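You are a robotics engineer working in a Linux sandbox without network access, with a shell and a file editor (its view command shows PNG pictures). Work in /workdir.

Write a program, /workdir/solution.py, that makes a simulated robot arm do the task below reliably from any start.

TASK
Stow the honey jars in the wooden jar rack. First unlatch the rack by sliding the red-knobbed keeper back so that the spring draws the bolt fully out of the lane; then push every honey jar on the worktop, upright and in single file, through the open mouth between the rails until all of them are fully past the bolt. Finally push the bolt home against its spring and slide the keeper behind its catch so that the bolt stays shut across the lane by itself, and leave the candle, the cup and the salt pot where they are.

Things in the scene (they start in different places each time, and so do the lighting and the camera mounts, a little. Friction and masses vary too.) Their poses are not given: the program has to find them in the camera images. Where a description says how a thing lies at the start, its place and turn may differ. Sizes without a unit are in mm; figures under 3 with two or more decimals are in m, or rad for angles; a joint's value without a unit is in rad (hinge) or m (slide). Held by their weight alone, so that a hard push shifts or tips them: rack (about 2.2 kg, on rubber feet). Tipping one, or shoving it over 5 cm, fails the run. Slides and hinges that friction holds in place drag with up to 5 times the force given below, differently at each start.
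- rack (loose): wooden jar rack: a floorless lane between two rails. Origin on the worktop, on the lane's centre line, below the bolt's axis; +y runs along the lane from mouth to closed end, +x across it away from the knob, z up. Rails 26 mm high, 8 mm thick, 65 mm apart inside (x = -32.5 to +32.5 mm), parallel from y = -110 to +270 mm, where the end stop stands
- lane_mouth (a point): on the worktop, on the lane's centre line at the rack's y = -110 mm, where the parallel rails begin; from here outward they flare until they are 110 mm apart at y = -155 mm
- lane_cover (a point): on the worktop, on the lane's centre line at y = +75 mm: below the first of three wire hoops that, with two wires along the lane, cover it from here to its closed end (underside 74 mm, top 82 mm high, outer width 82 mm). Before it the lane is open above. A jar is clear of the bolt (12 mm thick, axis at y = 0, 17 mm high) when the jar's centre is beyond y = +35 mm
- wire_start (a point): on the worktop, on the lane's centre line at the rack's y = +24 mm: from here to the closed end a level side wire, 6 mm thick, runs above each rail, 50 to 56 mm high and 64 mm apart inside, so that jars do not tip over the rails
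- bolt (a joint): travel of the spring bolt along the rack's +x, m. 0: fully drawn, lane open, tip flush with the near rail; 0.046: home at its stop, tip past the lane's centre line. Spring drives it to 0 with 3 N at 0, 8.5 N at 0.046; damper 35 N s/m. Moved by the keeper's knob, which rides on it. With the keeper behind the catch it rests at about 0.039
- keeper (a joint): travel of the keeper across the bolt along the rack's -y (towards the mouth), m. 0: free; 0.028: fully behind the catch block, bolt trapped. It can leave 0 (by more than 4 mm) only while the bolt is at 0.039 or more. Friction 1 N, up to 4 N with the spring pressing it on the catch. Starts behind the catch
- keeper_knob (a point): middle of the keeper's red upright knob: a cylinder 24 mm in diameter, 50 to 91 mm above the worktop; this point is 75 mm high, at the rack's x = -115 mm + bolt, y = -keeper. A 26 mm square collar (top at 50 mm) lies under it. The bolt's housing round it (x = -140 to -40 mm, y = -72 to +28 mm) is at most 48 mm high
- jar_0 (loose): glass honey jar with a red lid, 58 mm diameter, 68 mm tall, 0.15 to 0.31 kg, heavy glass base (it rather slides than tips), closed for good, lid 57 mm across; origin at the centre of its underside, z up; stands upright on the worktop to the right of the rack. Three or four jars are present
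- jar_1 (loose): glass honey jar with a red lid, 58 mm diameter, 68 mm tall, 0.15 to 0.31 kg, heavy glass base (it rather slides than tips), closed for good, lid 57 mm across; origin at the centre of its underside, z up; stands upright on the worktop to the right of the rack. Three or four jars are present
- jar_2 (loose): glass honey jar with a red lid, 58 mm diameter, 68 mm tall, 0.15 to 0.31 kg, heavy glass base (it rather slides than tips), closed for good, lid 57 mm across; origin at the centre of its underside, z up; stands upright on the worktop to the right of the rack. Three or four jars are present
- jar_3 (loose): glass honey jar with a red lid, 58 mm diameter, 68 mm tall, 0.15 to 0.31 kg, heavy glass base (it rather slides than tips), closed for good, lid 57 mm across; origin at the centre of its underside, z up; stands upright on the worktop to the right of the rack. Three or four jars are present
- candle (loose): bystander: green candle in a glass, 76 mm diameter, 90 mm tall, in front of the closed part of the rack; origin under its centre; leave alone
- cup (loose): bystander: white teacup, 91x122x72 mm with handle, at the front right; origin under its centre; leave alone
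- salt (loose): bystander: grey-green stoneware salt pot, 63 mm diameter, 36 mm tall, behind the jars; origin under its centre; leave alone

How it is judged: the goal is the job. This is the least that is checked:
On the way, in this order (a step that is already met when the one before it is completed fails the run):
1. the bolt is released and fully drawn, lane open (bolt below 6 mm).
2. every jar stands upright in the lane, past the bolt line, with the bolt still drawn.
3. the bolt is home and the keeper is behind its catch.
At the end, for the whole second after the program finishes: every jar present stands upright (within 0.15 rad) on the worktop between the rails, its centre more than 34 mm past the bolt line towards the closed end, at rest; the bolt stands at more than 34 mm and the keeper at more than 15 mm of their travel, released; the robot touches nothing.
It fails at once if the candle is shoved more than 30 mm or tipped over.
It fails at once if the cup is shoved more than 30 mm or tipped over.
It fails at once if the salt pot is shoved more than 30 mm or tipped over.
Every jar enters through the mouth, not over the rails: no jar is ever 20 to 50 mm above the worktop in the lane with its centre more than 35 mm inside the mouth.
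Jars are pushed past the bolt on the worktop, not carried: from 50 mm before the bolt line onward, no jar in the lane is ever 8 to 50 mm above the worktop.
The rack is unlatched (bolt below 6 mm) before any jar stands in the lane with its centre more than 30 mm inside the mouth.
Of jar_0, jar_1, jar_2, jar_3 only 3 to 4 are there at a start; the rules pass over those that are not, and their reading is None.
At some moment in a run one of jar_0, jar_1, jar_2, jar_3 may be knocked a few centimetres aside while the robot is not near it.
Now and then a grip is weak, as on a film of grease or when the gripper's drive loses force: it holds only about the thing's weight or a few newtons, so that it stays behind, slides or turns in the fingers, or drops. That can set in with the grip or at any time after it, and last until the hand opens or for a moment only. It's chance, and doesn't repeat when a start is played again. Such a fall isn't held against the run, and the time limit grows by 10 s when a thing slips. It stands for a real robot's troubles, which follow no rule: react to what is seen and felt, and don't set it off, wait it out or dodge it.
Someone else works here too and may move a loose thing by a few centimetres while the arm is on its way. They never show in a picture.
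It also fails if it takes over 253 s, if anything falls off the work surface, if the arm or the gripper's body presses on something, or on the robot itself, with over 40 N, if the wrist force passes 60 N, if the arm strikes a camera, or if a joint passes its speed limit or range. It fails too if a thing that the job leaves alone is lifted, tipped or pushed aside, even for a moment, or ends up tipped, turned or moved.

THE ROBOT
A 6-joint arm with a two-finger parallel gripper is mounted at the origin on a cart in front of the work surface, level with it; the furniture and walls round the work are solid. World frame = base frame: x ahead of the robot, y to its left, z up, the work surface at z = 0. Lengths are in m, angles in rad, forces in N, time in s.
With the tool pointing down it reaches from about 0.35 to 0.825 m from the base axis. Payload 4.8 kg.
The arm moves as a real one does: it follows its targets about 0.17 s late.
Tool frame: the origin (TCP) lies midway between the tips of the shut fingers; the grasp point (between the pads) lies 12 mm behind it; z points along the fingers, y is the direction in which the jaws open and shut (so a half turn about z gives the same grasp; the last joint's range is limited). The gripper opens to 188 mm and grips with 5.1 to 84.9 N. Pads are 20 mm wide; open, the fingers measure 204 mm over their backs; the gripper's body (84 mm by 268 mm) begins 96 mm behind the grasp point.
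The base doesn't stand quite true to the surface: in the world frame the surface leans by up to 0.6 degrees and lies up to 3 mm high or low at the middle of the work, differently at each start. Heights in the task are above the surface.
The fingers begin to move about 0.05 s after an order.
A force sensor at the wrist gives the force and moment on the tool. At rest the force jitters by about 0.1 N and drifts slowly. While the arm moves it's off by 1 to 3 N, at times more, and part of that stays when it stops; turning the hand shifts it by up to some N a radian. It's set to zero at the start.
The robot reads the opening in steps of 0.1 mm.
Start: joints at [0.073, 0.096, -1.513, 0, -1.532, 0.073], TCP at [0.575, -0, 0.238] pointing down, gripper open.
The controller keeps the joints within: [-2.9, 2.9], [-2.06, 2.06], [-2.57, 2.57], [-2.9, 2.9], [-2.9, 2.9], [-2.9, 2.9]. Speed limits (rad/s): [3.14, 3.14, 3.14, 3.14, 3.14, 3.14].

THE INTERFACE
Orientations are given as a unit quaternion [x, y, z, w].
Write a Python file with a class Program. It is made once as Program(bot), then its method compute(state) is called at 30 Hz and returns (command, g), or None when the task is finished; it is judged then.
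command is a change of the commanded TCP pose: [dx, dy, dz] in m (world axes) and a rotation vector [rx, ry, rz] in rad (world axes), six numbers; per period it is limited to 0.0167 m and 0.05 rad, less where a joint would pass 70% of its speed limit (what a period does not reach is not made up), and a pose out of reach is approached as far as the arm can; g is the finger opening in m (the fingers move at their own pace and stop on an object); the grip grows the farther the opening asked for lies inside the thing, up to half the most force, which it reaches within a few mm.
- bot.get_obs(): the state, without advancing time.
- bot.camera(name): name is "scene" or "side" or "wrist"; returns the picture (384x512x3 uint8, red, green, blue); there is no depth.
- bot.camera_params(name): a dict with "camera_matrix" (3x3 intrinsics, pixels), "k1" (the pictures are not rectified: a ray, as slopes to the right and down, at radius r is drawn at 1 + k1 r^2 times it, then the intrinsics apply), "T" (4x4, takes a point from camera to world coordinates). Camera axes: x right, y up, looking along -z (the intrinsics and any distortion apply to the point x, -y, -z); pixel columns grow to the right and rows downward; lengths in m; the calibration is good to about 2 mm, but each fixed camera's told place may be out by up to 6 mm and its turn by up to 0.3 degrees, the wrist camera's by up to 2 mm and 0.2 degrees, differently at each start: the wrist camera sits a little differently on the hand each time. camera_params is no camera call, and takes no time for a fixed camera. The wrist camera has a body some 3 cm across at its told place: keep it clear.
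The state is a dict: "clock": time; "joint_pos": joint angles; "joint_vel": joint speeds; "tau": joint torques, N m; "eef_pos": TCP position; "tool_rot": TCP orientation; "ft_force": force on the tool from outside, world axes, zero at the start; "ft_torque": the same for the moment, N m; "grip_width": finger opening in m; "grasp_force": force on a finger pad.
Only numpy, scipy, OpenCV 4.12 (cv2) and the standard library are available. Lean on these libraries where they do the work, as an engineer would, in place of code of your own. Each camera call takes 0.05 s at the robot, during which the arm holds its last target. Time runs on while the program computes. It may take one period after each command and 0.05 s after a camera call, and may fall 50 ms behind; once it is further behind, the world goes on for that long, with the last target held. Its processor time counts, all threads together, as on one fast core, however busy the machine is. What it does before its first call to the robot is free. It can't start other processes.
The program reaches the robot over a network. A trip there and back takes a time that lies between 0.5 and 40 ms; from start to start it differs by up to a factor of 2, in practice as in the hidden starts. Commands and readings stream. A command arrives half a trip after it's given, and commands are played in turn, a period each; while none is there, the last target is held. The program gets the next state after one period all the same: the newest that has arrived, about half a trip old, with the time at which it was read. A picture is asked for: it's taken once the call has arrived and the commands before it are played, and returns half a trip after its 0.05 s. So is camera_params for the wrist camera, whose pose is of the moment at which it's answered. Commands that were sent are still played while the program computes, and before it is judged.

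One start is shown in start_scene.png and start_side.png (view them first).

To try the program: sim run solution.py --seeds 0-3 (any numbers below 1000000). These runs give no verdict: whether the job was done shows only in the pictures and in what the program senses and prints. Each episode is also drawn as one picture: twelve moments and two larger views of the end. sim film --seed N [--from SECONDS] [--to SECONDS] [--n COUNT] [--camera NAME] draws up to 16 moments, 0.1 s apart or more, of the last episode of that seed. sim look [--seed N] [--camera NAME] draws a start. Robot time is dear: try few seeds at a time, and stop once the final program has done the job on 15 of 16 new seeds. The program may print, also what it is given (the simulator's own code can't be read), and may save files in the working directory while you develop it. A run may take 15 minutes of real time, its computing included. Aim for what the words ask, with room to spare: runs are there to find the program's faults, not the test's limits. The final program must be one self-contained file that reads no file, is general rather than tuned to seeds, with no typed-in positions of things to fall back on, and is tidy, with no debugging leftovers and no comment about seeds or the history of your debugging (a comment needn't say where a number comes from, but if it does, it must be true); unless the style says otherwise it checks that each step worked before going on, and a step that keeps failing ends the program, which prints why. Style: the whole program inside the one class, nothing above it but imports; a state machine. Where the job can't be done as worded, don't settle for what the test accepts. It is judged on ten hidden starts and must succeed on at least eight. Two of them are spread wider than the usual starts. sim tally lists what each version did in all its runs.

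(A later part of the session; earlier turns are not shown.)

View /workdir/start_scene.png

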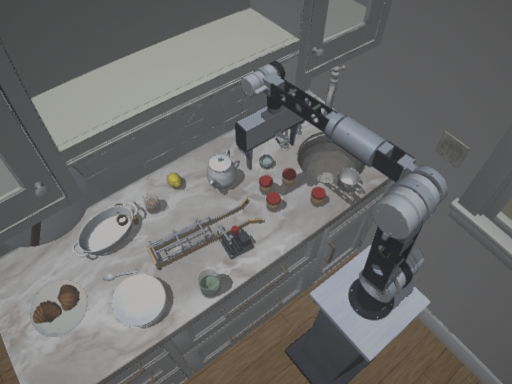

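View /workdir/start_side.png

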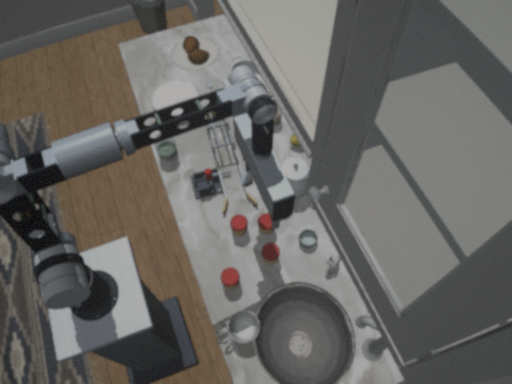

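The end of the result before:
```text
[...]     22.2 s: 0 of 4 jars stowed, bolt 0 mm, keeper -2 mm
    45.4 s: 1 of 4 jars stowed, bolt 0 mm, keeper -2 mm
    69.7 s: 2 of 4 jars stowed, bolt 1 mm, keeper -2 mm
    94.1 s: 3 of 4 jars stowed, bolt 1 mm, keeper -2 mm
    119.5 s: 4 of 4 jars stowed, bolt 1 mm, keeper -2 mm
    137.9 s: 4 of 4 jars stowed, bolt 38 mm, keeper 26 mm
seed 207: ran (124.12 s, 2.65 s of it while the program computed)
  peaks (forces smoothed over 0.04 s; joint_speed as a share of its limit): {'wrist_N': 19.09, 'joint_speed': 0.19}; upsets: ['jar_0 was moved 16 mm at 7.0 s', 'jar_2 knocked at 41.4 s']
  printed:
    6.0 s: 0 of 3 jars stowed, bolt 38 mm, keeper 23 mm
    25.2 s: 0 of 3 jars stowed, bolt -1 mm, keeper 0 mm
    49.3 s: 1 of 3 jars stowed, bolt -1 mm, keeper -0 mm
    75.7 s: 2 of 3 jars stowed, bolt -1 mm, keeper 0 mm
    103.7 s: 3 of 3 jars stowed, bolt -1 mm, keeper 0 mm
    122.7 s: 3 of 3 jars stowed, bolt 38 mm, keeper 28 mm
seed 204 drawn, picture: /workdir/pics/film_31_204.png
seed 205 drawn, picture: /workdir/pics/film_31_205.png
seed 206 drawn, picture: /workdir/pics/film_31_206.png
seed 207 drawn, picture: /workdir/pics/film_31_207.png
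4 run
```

```bash
cd /workdir; sim run solution.py --seeds 208-211 && sim run solution.py --seeds 212-215
```

```text
seed 208: ran (120.1 s, 2.12 s of it while the program computed)
  peaks (forces smoothed over 0.04 s; joint_speed as a share of its limit): {'wrist_N': 17.36, 'joint_speed': 0.29}; upsets: ['jar_0 knocked at 33.0 s']
  printed:
    6.2 s: 0 of 3 jars stowed, bolt 38 mm, keeper 26 mm
    25.2 s: 0 of 3 jars stowed, bolt -0 mm, keeper 0 mm
    48.7 s: 1 of 3 jars stowed, bolt -1 mm, keeper 0 mm
    73.8 s: 2 of 3 jars stowed, bolt -0 mm, keeper 0 mm
    100.4 s: 3 of 3 jars stowed, bolt -0 mm, keeper -0 mm
    118.6 s: 3 of 3 jars stowed, bolt 38 mm, keeper 28 mm
seed 209: ran (120.6 s, 2.3 s of it while the program computed)
  peaks (forces smoothed over 0.04 s; joint_speed as a share of its limit): {'wrist_N': 20.12, 'joint_speed': 0.28}
  printed:
    6.2 s: 0 of 3 jars stowed, bolt 38 mm, keeper 25 mm
    24.2 s: 0 of 3 jars stowed, bolt -1 mm, keeper -1 mm
    49.5 s: 1 of 3 jars stowed, bolt -0 mm, keeper -0 mm
    74.9 s: 2 of 3 jars stowed, bolt -0 mm, keeper -0 mm
    100.7 s: 3 of 3 jars stowed, bolt -1 mm, keeper -0 mm
    119.1 s: 3 of 3 jars stowed, bolt 38 mm, keeper 28 mm
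seed 210: ran (124.63 s, 1.76 s of it while the program computed)
  peaks (forces smoothed over 0.04 s; joint_speed as a share of its limit): {'wrist_N': 18.21, 'joint_speed': 0.25}; upsets: ['jar_0 was moved 23 mm at 27.5 s', 'jar_1 knocked at 38.1 s']
  printed:
    6.0 s: 0 of 3 jars stowed, bolt 39 mm, keeper 23 mm
    25.9 s: 0 of 3 jars stowed, bolt 1 mm, keeper -2 mm
    51.9 s: 1 of 3 jars stowed, bolt 1 mm, keeper -1 mm
    77.8 s: 2 of 3 jars stowed, bolt 1 mm, keeper -1 mm
    103.8 s: 3 of 3 jars stowed, bolt 1 mm, keeper -2 mm
    123.2 s: 3 of 3 jars stowed, bolt 39 mm, keeper 26 mm
seed 211: ran (131.52 s, 2.39 s of it while the program computed)
  peaks (forces smoothed over 0.04 s; joint_speed as a share of its limit): {'wrist_N': 18.2, 'joint_speed': 0.21}; upsets: ['rack was moved 22 mm at 7.6 s', 'jar_3 knocked at 25.3 s']
  printed:
    6.2 s: 0 of 3 jars stowed, bolt 38 mm, keeper 26 mm
    8.3 s, UNLATCH: the knob is not where it was seen
    14.3 s: 0 of 3 jars stowed, bolt 38 mm, keeper 26 mm
    33.7 s: 0 of 3 jars stowed, bolt -0 mm, keeper -1 mm
    58.3 s: 1 of 3 jars stowed, bolt -0 mm, keeper -1 mm
    84.3 s: 2 of 3 jars stowed, bolt -0 mm, keeper -0 mm
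    111.6 s: 3 of 3 jars stowed, bolt -0 mm, keeper -1 mm
    130.1 s: 3 of 3 jars stowed, bolt 38 mm, keeper 27 mm
seed 208 drawn, picture: /workdir/pics/film_35_208.png
seed 209 drawn, picture: /workdir/pics/film_35_209.png
seed 210 drawn, picture: /workdir/pics/film_35_210.png
seed 211 drawn, picture: /workdir/pics/film_35_211.png
4 run
seed 212: ran (135.84 s, 2.67 s of it while the program computed)
  peaks (forces smoothed over 0.04 s; joint_speed as a share of its limit): {'wrist_N': 19.22, 'joint_speed': 0.24}
  printed:
    4.6 s: 0 of 4 jars stowed, bolt 38 mm, keeper 21 mm
    22.1 s: 0 of 4 jars stowed, bolt -1 mm, keeper -1 mm
    44.7 s: 1 of 4 jars stowed, bolt -0 mm, keeper -1 mm
    68.0 s: 2 of 4 jars stowed, bolt -0 mm, keeper -1 mm
    91.7 s: 3 of 4 jars stowed, bolt -0 mm, keeper -1 mm
    116.7 s: 4 of 4 jars stowed, bolt -0 mm, keeper -1 mm
    134.2 s: 4 of 4 jars stowed, bolt 38 mm, keeper 28 mm
seed 213: ran (136.7 s, 2.32 s of it while the program computed)
  peaks (forces smoothed over 0.04 s; joint_speed as a share of its limit): {'wrist_N': 17.41, 'joint_speed': 0.31}
  printed:
    4.4 s: 0 of 4 jars stowed, bolt 38 mm, keeper 26 mm
    22.5 s: 0 of 4 jars stowed, bolt 0 mm, keeper -1 mm
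    45.8 s: 1 of 4 jars stowed, bolt 0 mm, keeper -1 mm
    69.2 s: 2 of 4 jars stowed, bolt 0 mm, keeper -1 mm
    93.6 s: 3 of 4 jars stowed, bolt 0 mm, keeper -1 mm
    117.6 s: 4 of 4 jars stowed, bolt 0 mm, keeper -1 mm
    135.2 s: 4 of 4 jars stowed, bolt 38 mm, keeper 27 mm
seed 214: ran (121.92 s, 2.8 s of it while the program computed)
  peaks (forces smoothed over 0.04 s; joint_speed as a share of its limit): {'wrist_N': 17.64, 'joint_speed': 0.26}; upsets: ['jar_3 knocked at 19.7 s', 'jar_0 was moved 24 mm at 27.4 s']
  printed:
    6.2 s: 0 of 3 jars stowed, bolt 38 mm, keeper 26 mm
    25.8 s: 0 of 3 jars stowed, bolt -0 mm, keeper -1 mm
    49.9 s: 1 of 3 jars stowed, bolt -0 mm, keeper -1 mm
    74.8 s: 2 of 3 jars stowed, bolt -0 mm, keeper -1 mm
    101.9 s: 3 of 3 jars stowed, bolt -0 mm, keeper -1 mm
    120.4 s: 3 of 3 jars stowed, bolt 38 mm, keeper 28 mm
seed 215: ran (120.07 s, 2.42 s of it while the program computed)
  peaks (forces smoothed over 0.04 s; joint_speed as a share of its limit): {'wrist_N': 17.58, 'joint_speed': 0.25}; upsets: ['jar_0 was moved 25 mm at 7.8 s', 'jar_0 knocked at 49.9 s']
  printed:
    6.2 s: 0 of 3 jars stowed, bolt 39 mm, keeper 20 mm
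    25.0 s: 0 of 3 jars stowed, bolt 1 mm, keeper -1 mm
    48.2 s: 1 of 3 jars stowed, bolt 1 mm, keeper -1 mm
    73.2 s: 2 of 3 jars stowed, bolt 1 mm, keeper -1 mm
    100.1 s: 3 of 3 jars stowed, bolt 1 mm, keeper -1 mm
    118.6 s: 3 of 3 jars stowed, bolt 39 mm, keeper 27 mm
seed 212 drawn, picture: /workdir/pics/film_39_212.png
seed 213 drawn, picture: /workdir/pics/film_39_213.png
seed 214 drawn, picture: /workdir/pics/film_39_214.png
seed 215 drawn, picture: /workdir/pics/film_39_215.png
4 run
```

```bash
cd /workdir; python3 - <<'E'
import cv2,glob,numpy as np
a=[];b=[]
for s in range(200,216):
    im=cv2.imread(glob.glob(f'pics/film_*_{s}.png')[0])
    e=im[675:1030,0:600].copy();cv2.putText(e,str(s),(520,30),0,1,(0,255,255),2);a.append(cv2.resize(e,None,fx=.8,fy=.8,interpolation=cv2.INTER_AREA))
    p=np.hstack([im[80:185,75:225],im[530:635,975:1125]]);p=cv2.resize(p,None,fx=2.1,fy=2.1,interpolation=cv2.INTER_CUBIC);cv2.putText(p,str(s),(5,20),0,.7,(0,255,255),2);b.append(p)
cv2.imwrite('m.png',np.vstack([np.hstack(a[i:i+4]) for i in range(0,16,4)]))
b+=[b[0]*0]*2
cv2.imwrite('m2.png',np.vstack([np.hstack(b[i:i+3]) for i in range(0,18,3)]))
E
sim tally; sed -n '330,$p' solution.py | awk 'length>110'; grep -n -i "seed\|debug" solution.py
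```

View /workdir/m.png

View /workdir/m2.png

```text
version 1, dev/explore.py: 1 runs, on seeds 0; peak wrist force 4 N, highest fall 0 mm, largest shift of a thing to be left alone 0 mm
version 2, dev/explore2.py: 3 runs, on seeds 4-6; peak wrist force 5 N, highest fall 0 mm, largest shift of a thing to be left alone 0 mm
version 3, dev/dbg.py: 1 runs, on seeds 0; peak wrist force 12 N, highest fall 0 mm, largest shift of a thing to be left alone 0 mm
version 4, dev/dbg.py: 4 runs, on seeds 4-7; peak wrist force 14 N, highest fall 0 mm, largest shift of a thing to be left alone 0 mm
version 5, dev/dbg.py: 4 runs, on seeds 6,8-10; peak wrist force 20 N, highest fall 0 mm, largest shift of a thing to be left alone 0 mm
version 6, solution.py: 8 runs, on seeds 100-107; peak wrist force 31 N, highest fall 0 mm, largest shift of a thing to be left alone 0 mm
version 7, dev/dbg.py: 2 runs, on seeds 100,106; peak wrist force 18 N, highest fall 0 mm, largest shift of a thing to be left alone 0 mm
version 8, solution.py as it stands: 16 runs, on seeds 200-215; peak wrist force 20 N, highest fall 3 mm, largest shift of a thing to be left alone 35 mm
```

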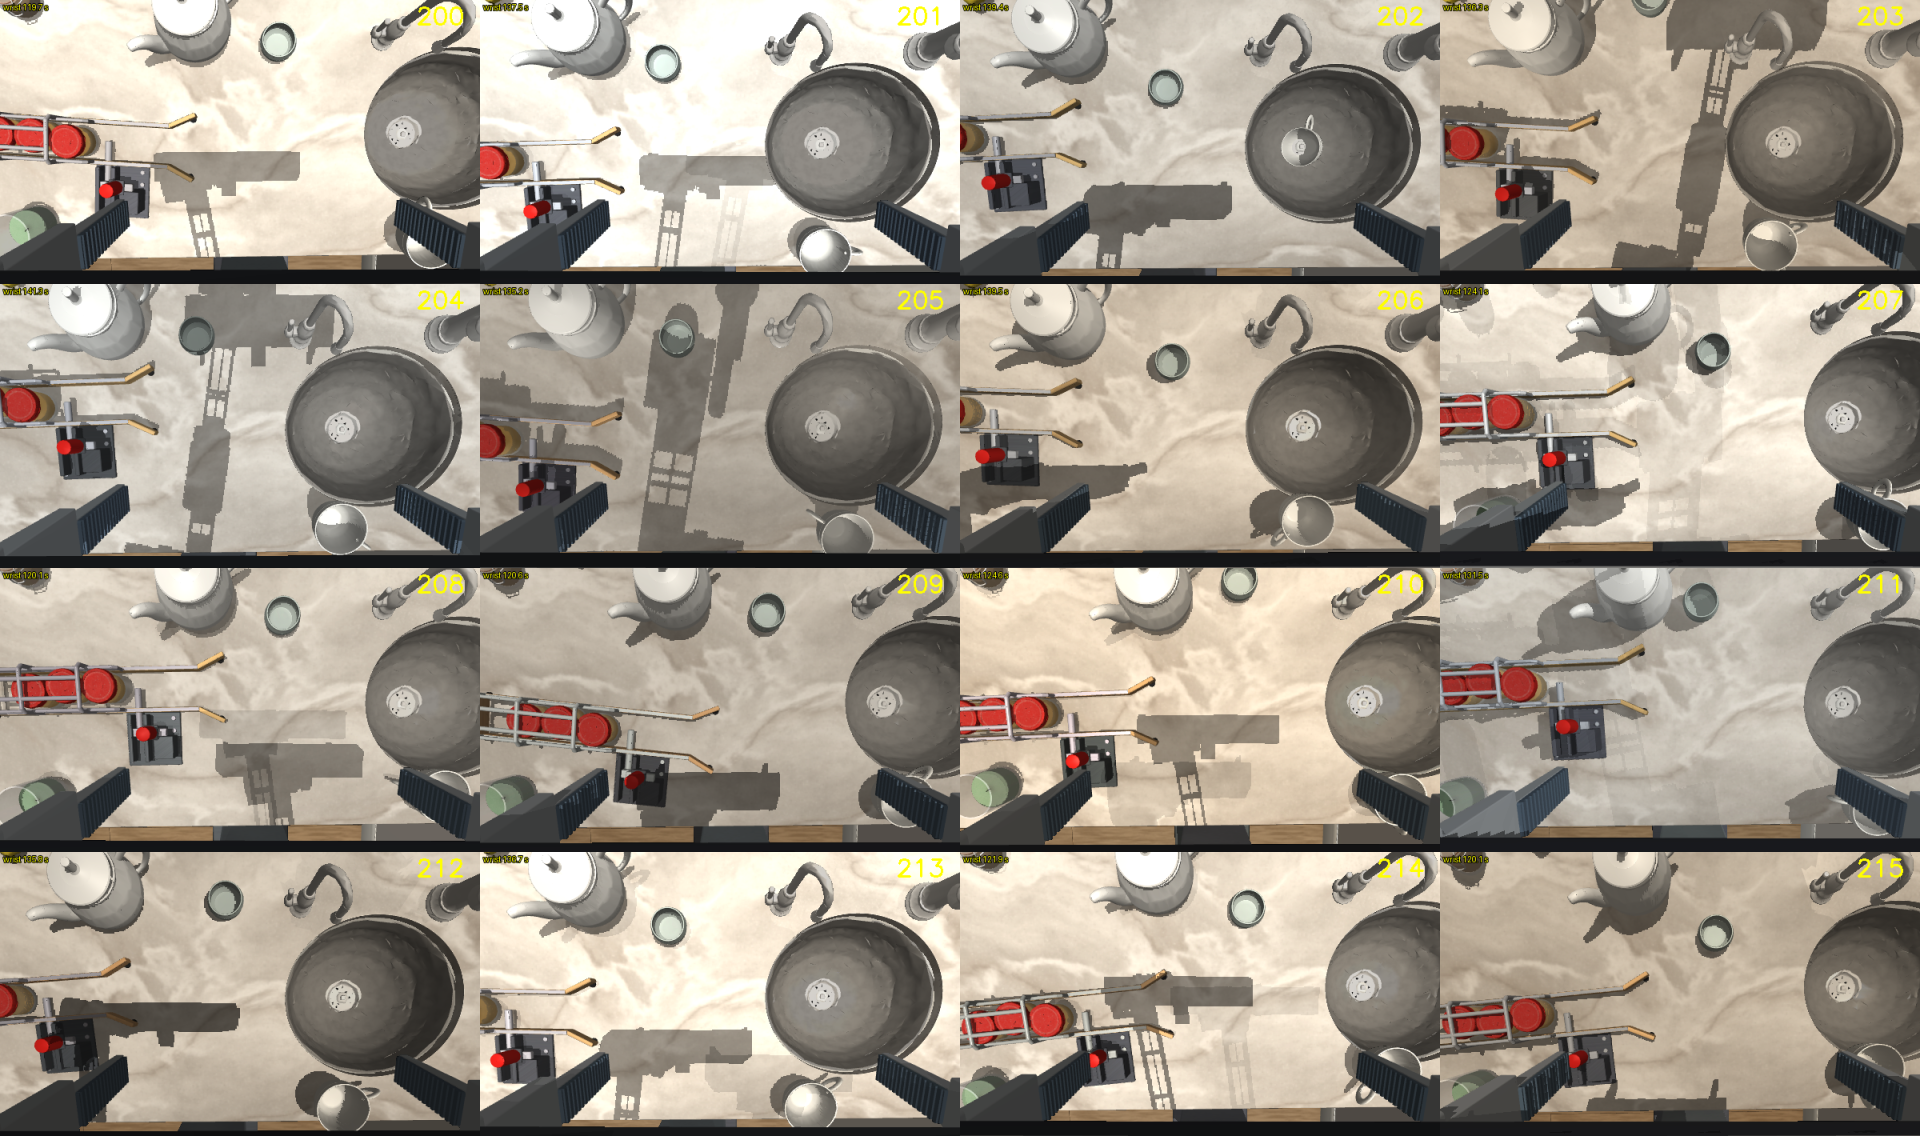

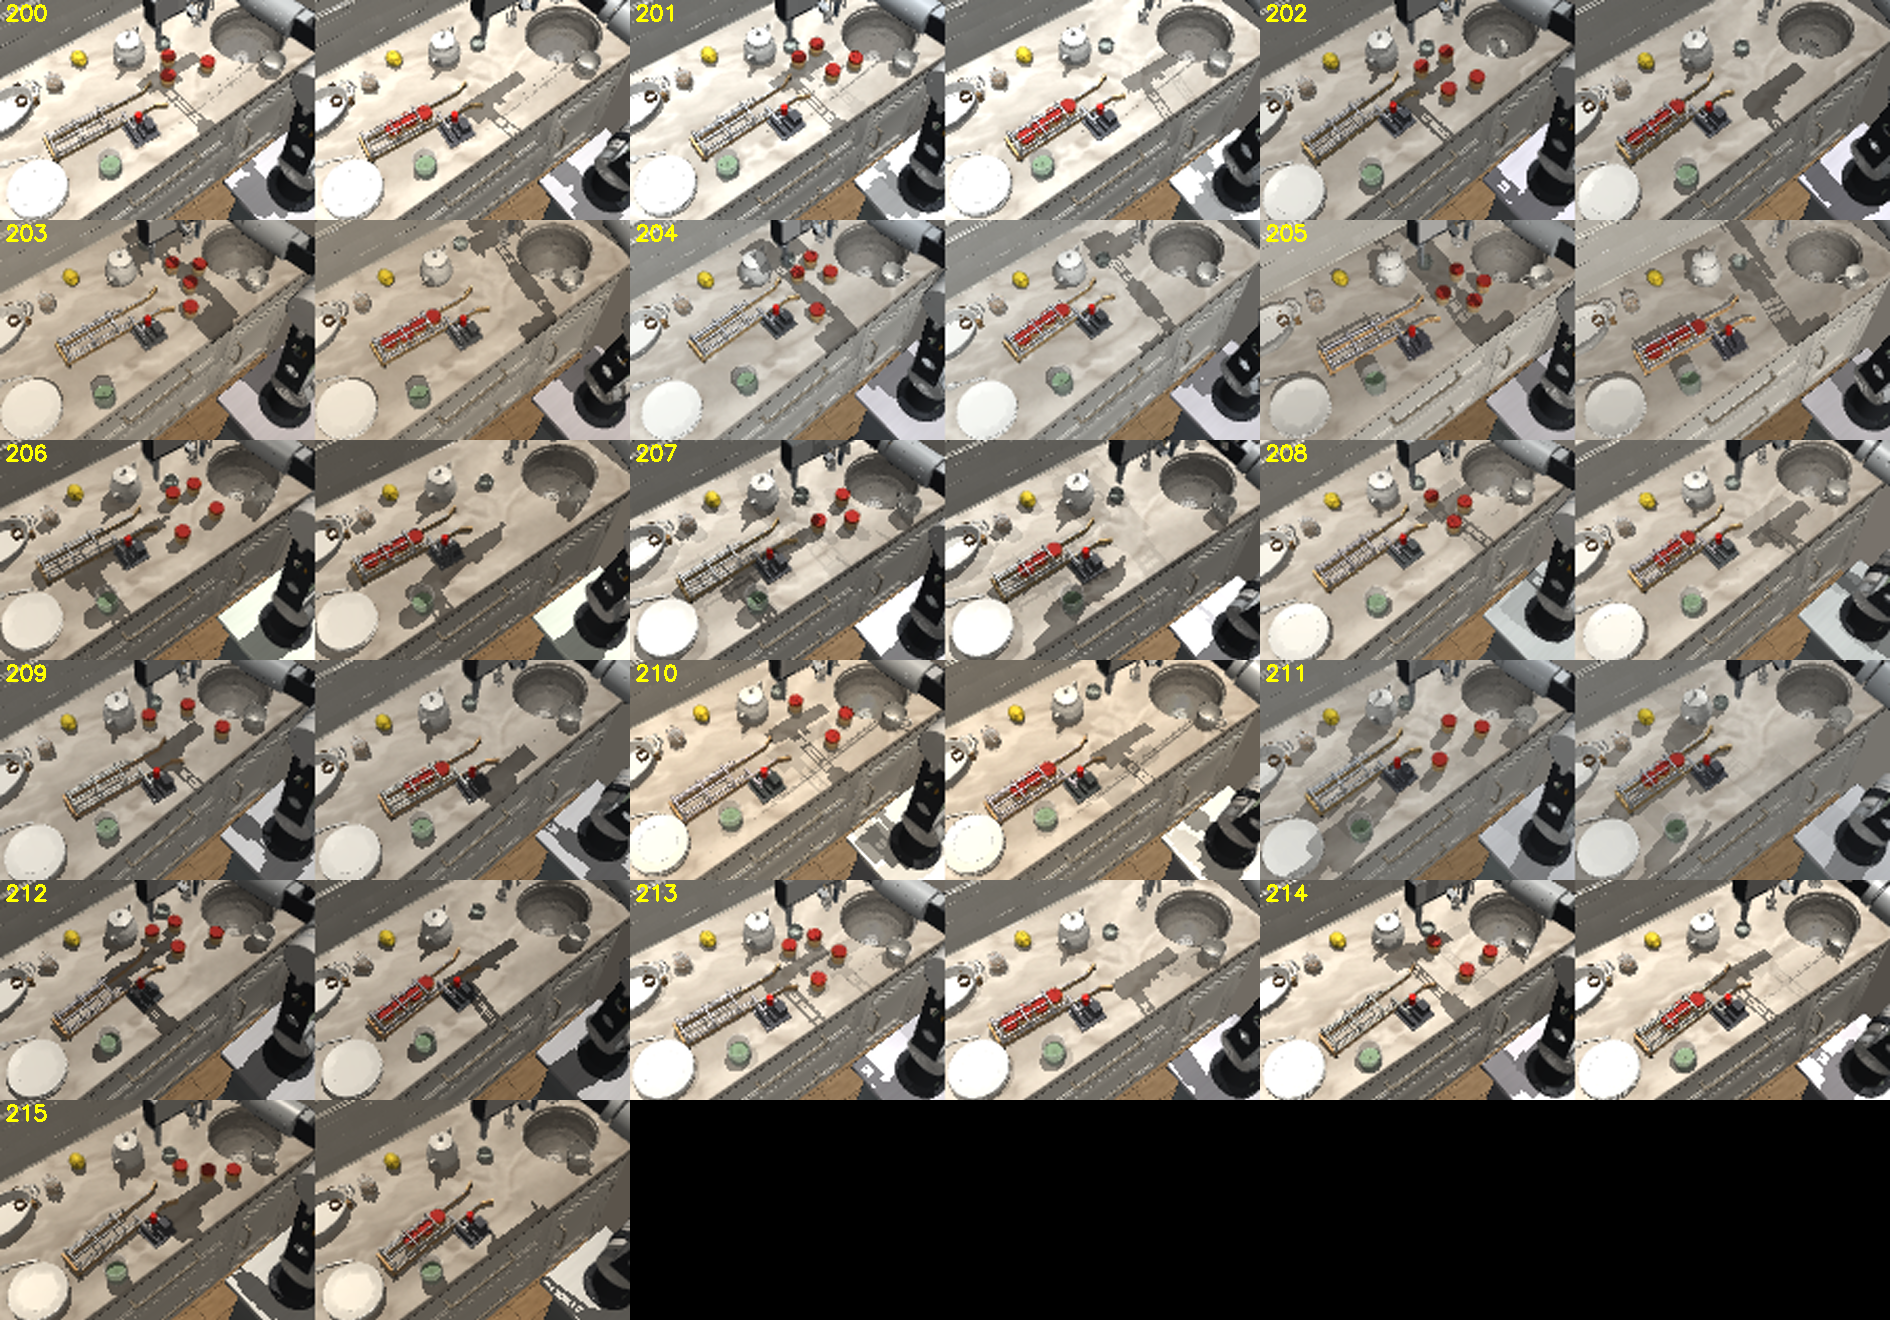

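```bash
cd /workdir; sim film --seed 202 --from 0 --to 3 --n 8 --camera side; sim look --seed 202 --camera side; ls -t pics | head -3
```

```text
picture: /workdir/pics/part_1_202.png
picture: /workdir/pics/look_11.png
look_11.png
part_1_202.png
film_39_215.png
```

View /workdir/pics/part_1_202.png

View /workdir/pics/look_11.png

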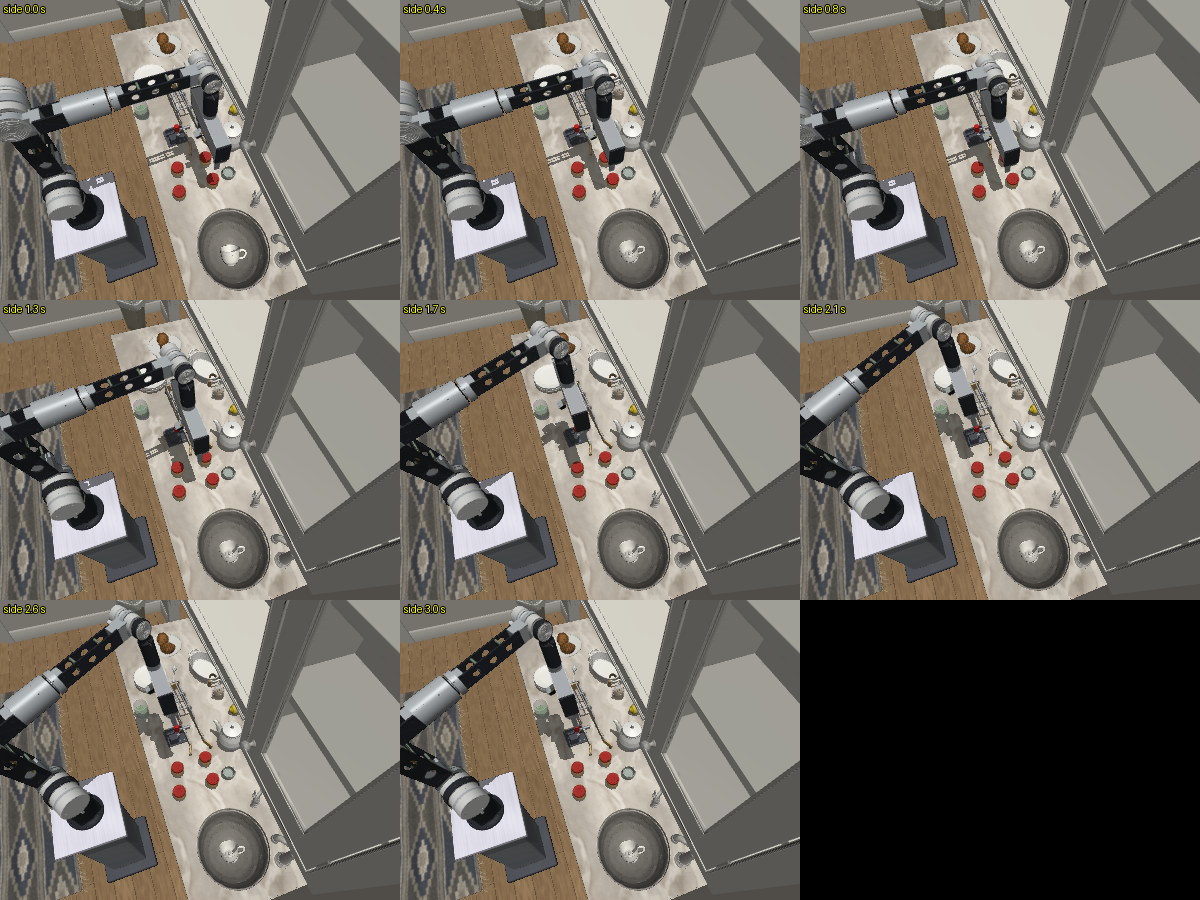

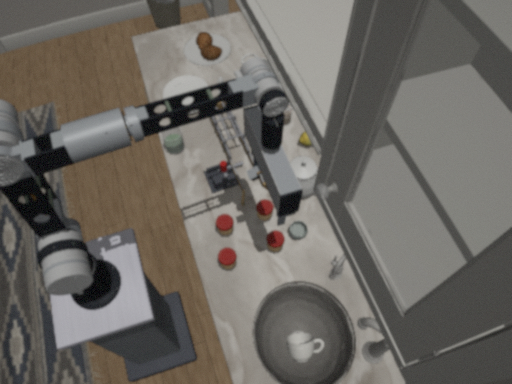

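```bash
cd /workdir; cat > dev/idle.py <<'E'
class Program:
    def __init__(s,bot): pass
    def compute(s,st): return None if st['clock']>2 else ([0]*6,0.188)
E
sim run dev/idle.py --seeds 202; sim tally | tail -2; rm -f m.png m2.png; rm -rf __pycache__; head -8 solution.py; grep -c "" solution.py
```

```text
seed 202: ran (3.35 s)
  peaks (forces smoothed over 0.04 s; joint_speed as a share of its limit): {'wrist_N': 0.09, 'joint_speed': 0.0}
seed 202 drawn, picture: /workdir/pics/film_40_202.png
1 run
version 8, solution.py as it stands: 16 runs, on seeds 200-215; peak wrist force 20 N, highest fall 3 mm, largest shift of a thing to be left alone 35 mm
version 9, dev/idle.py: 1 runs, on seeds 202; peak wrist force 0 N, highest fall 3 mm, largest shift of a thing to be left alone 35 mm
import cv2
import numpy as np
from scipy import ndimage, optimize, sparse
from scipy.sparse import csgraph
from scipy.spatial.transform import Rotation


class Program:
782
```

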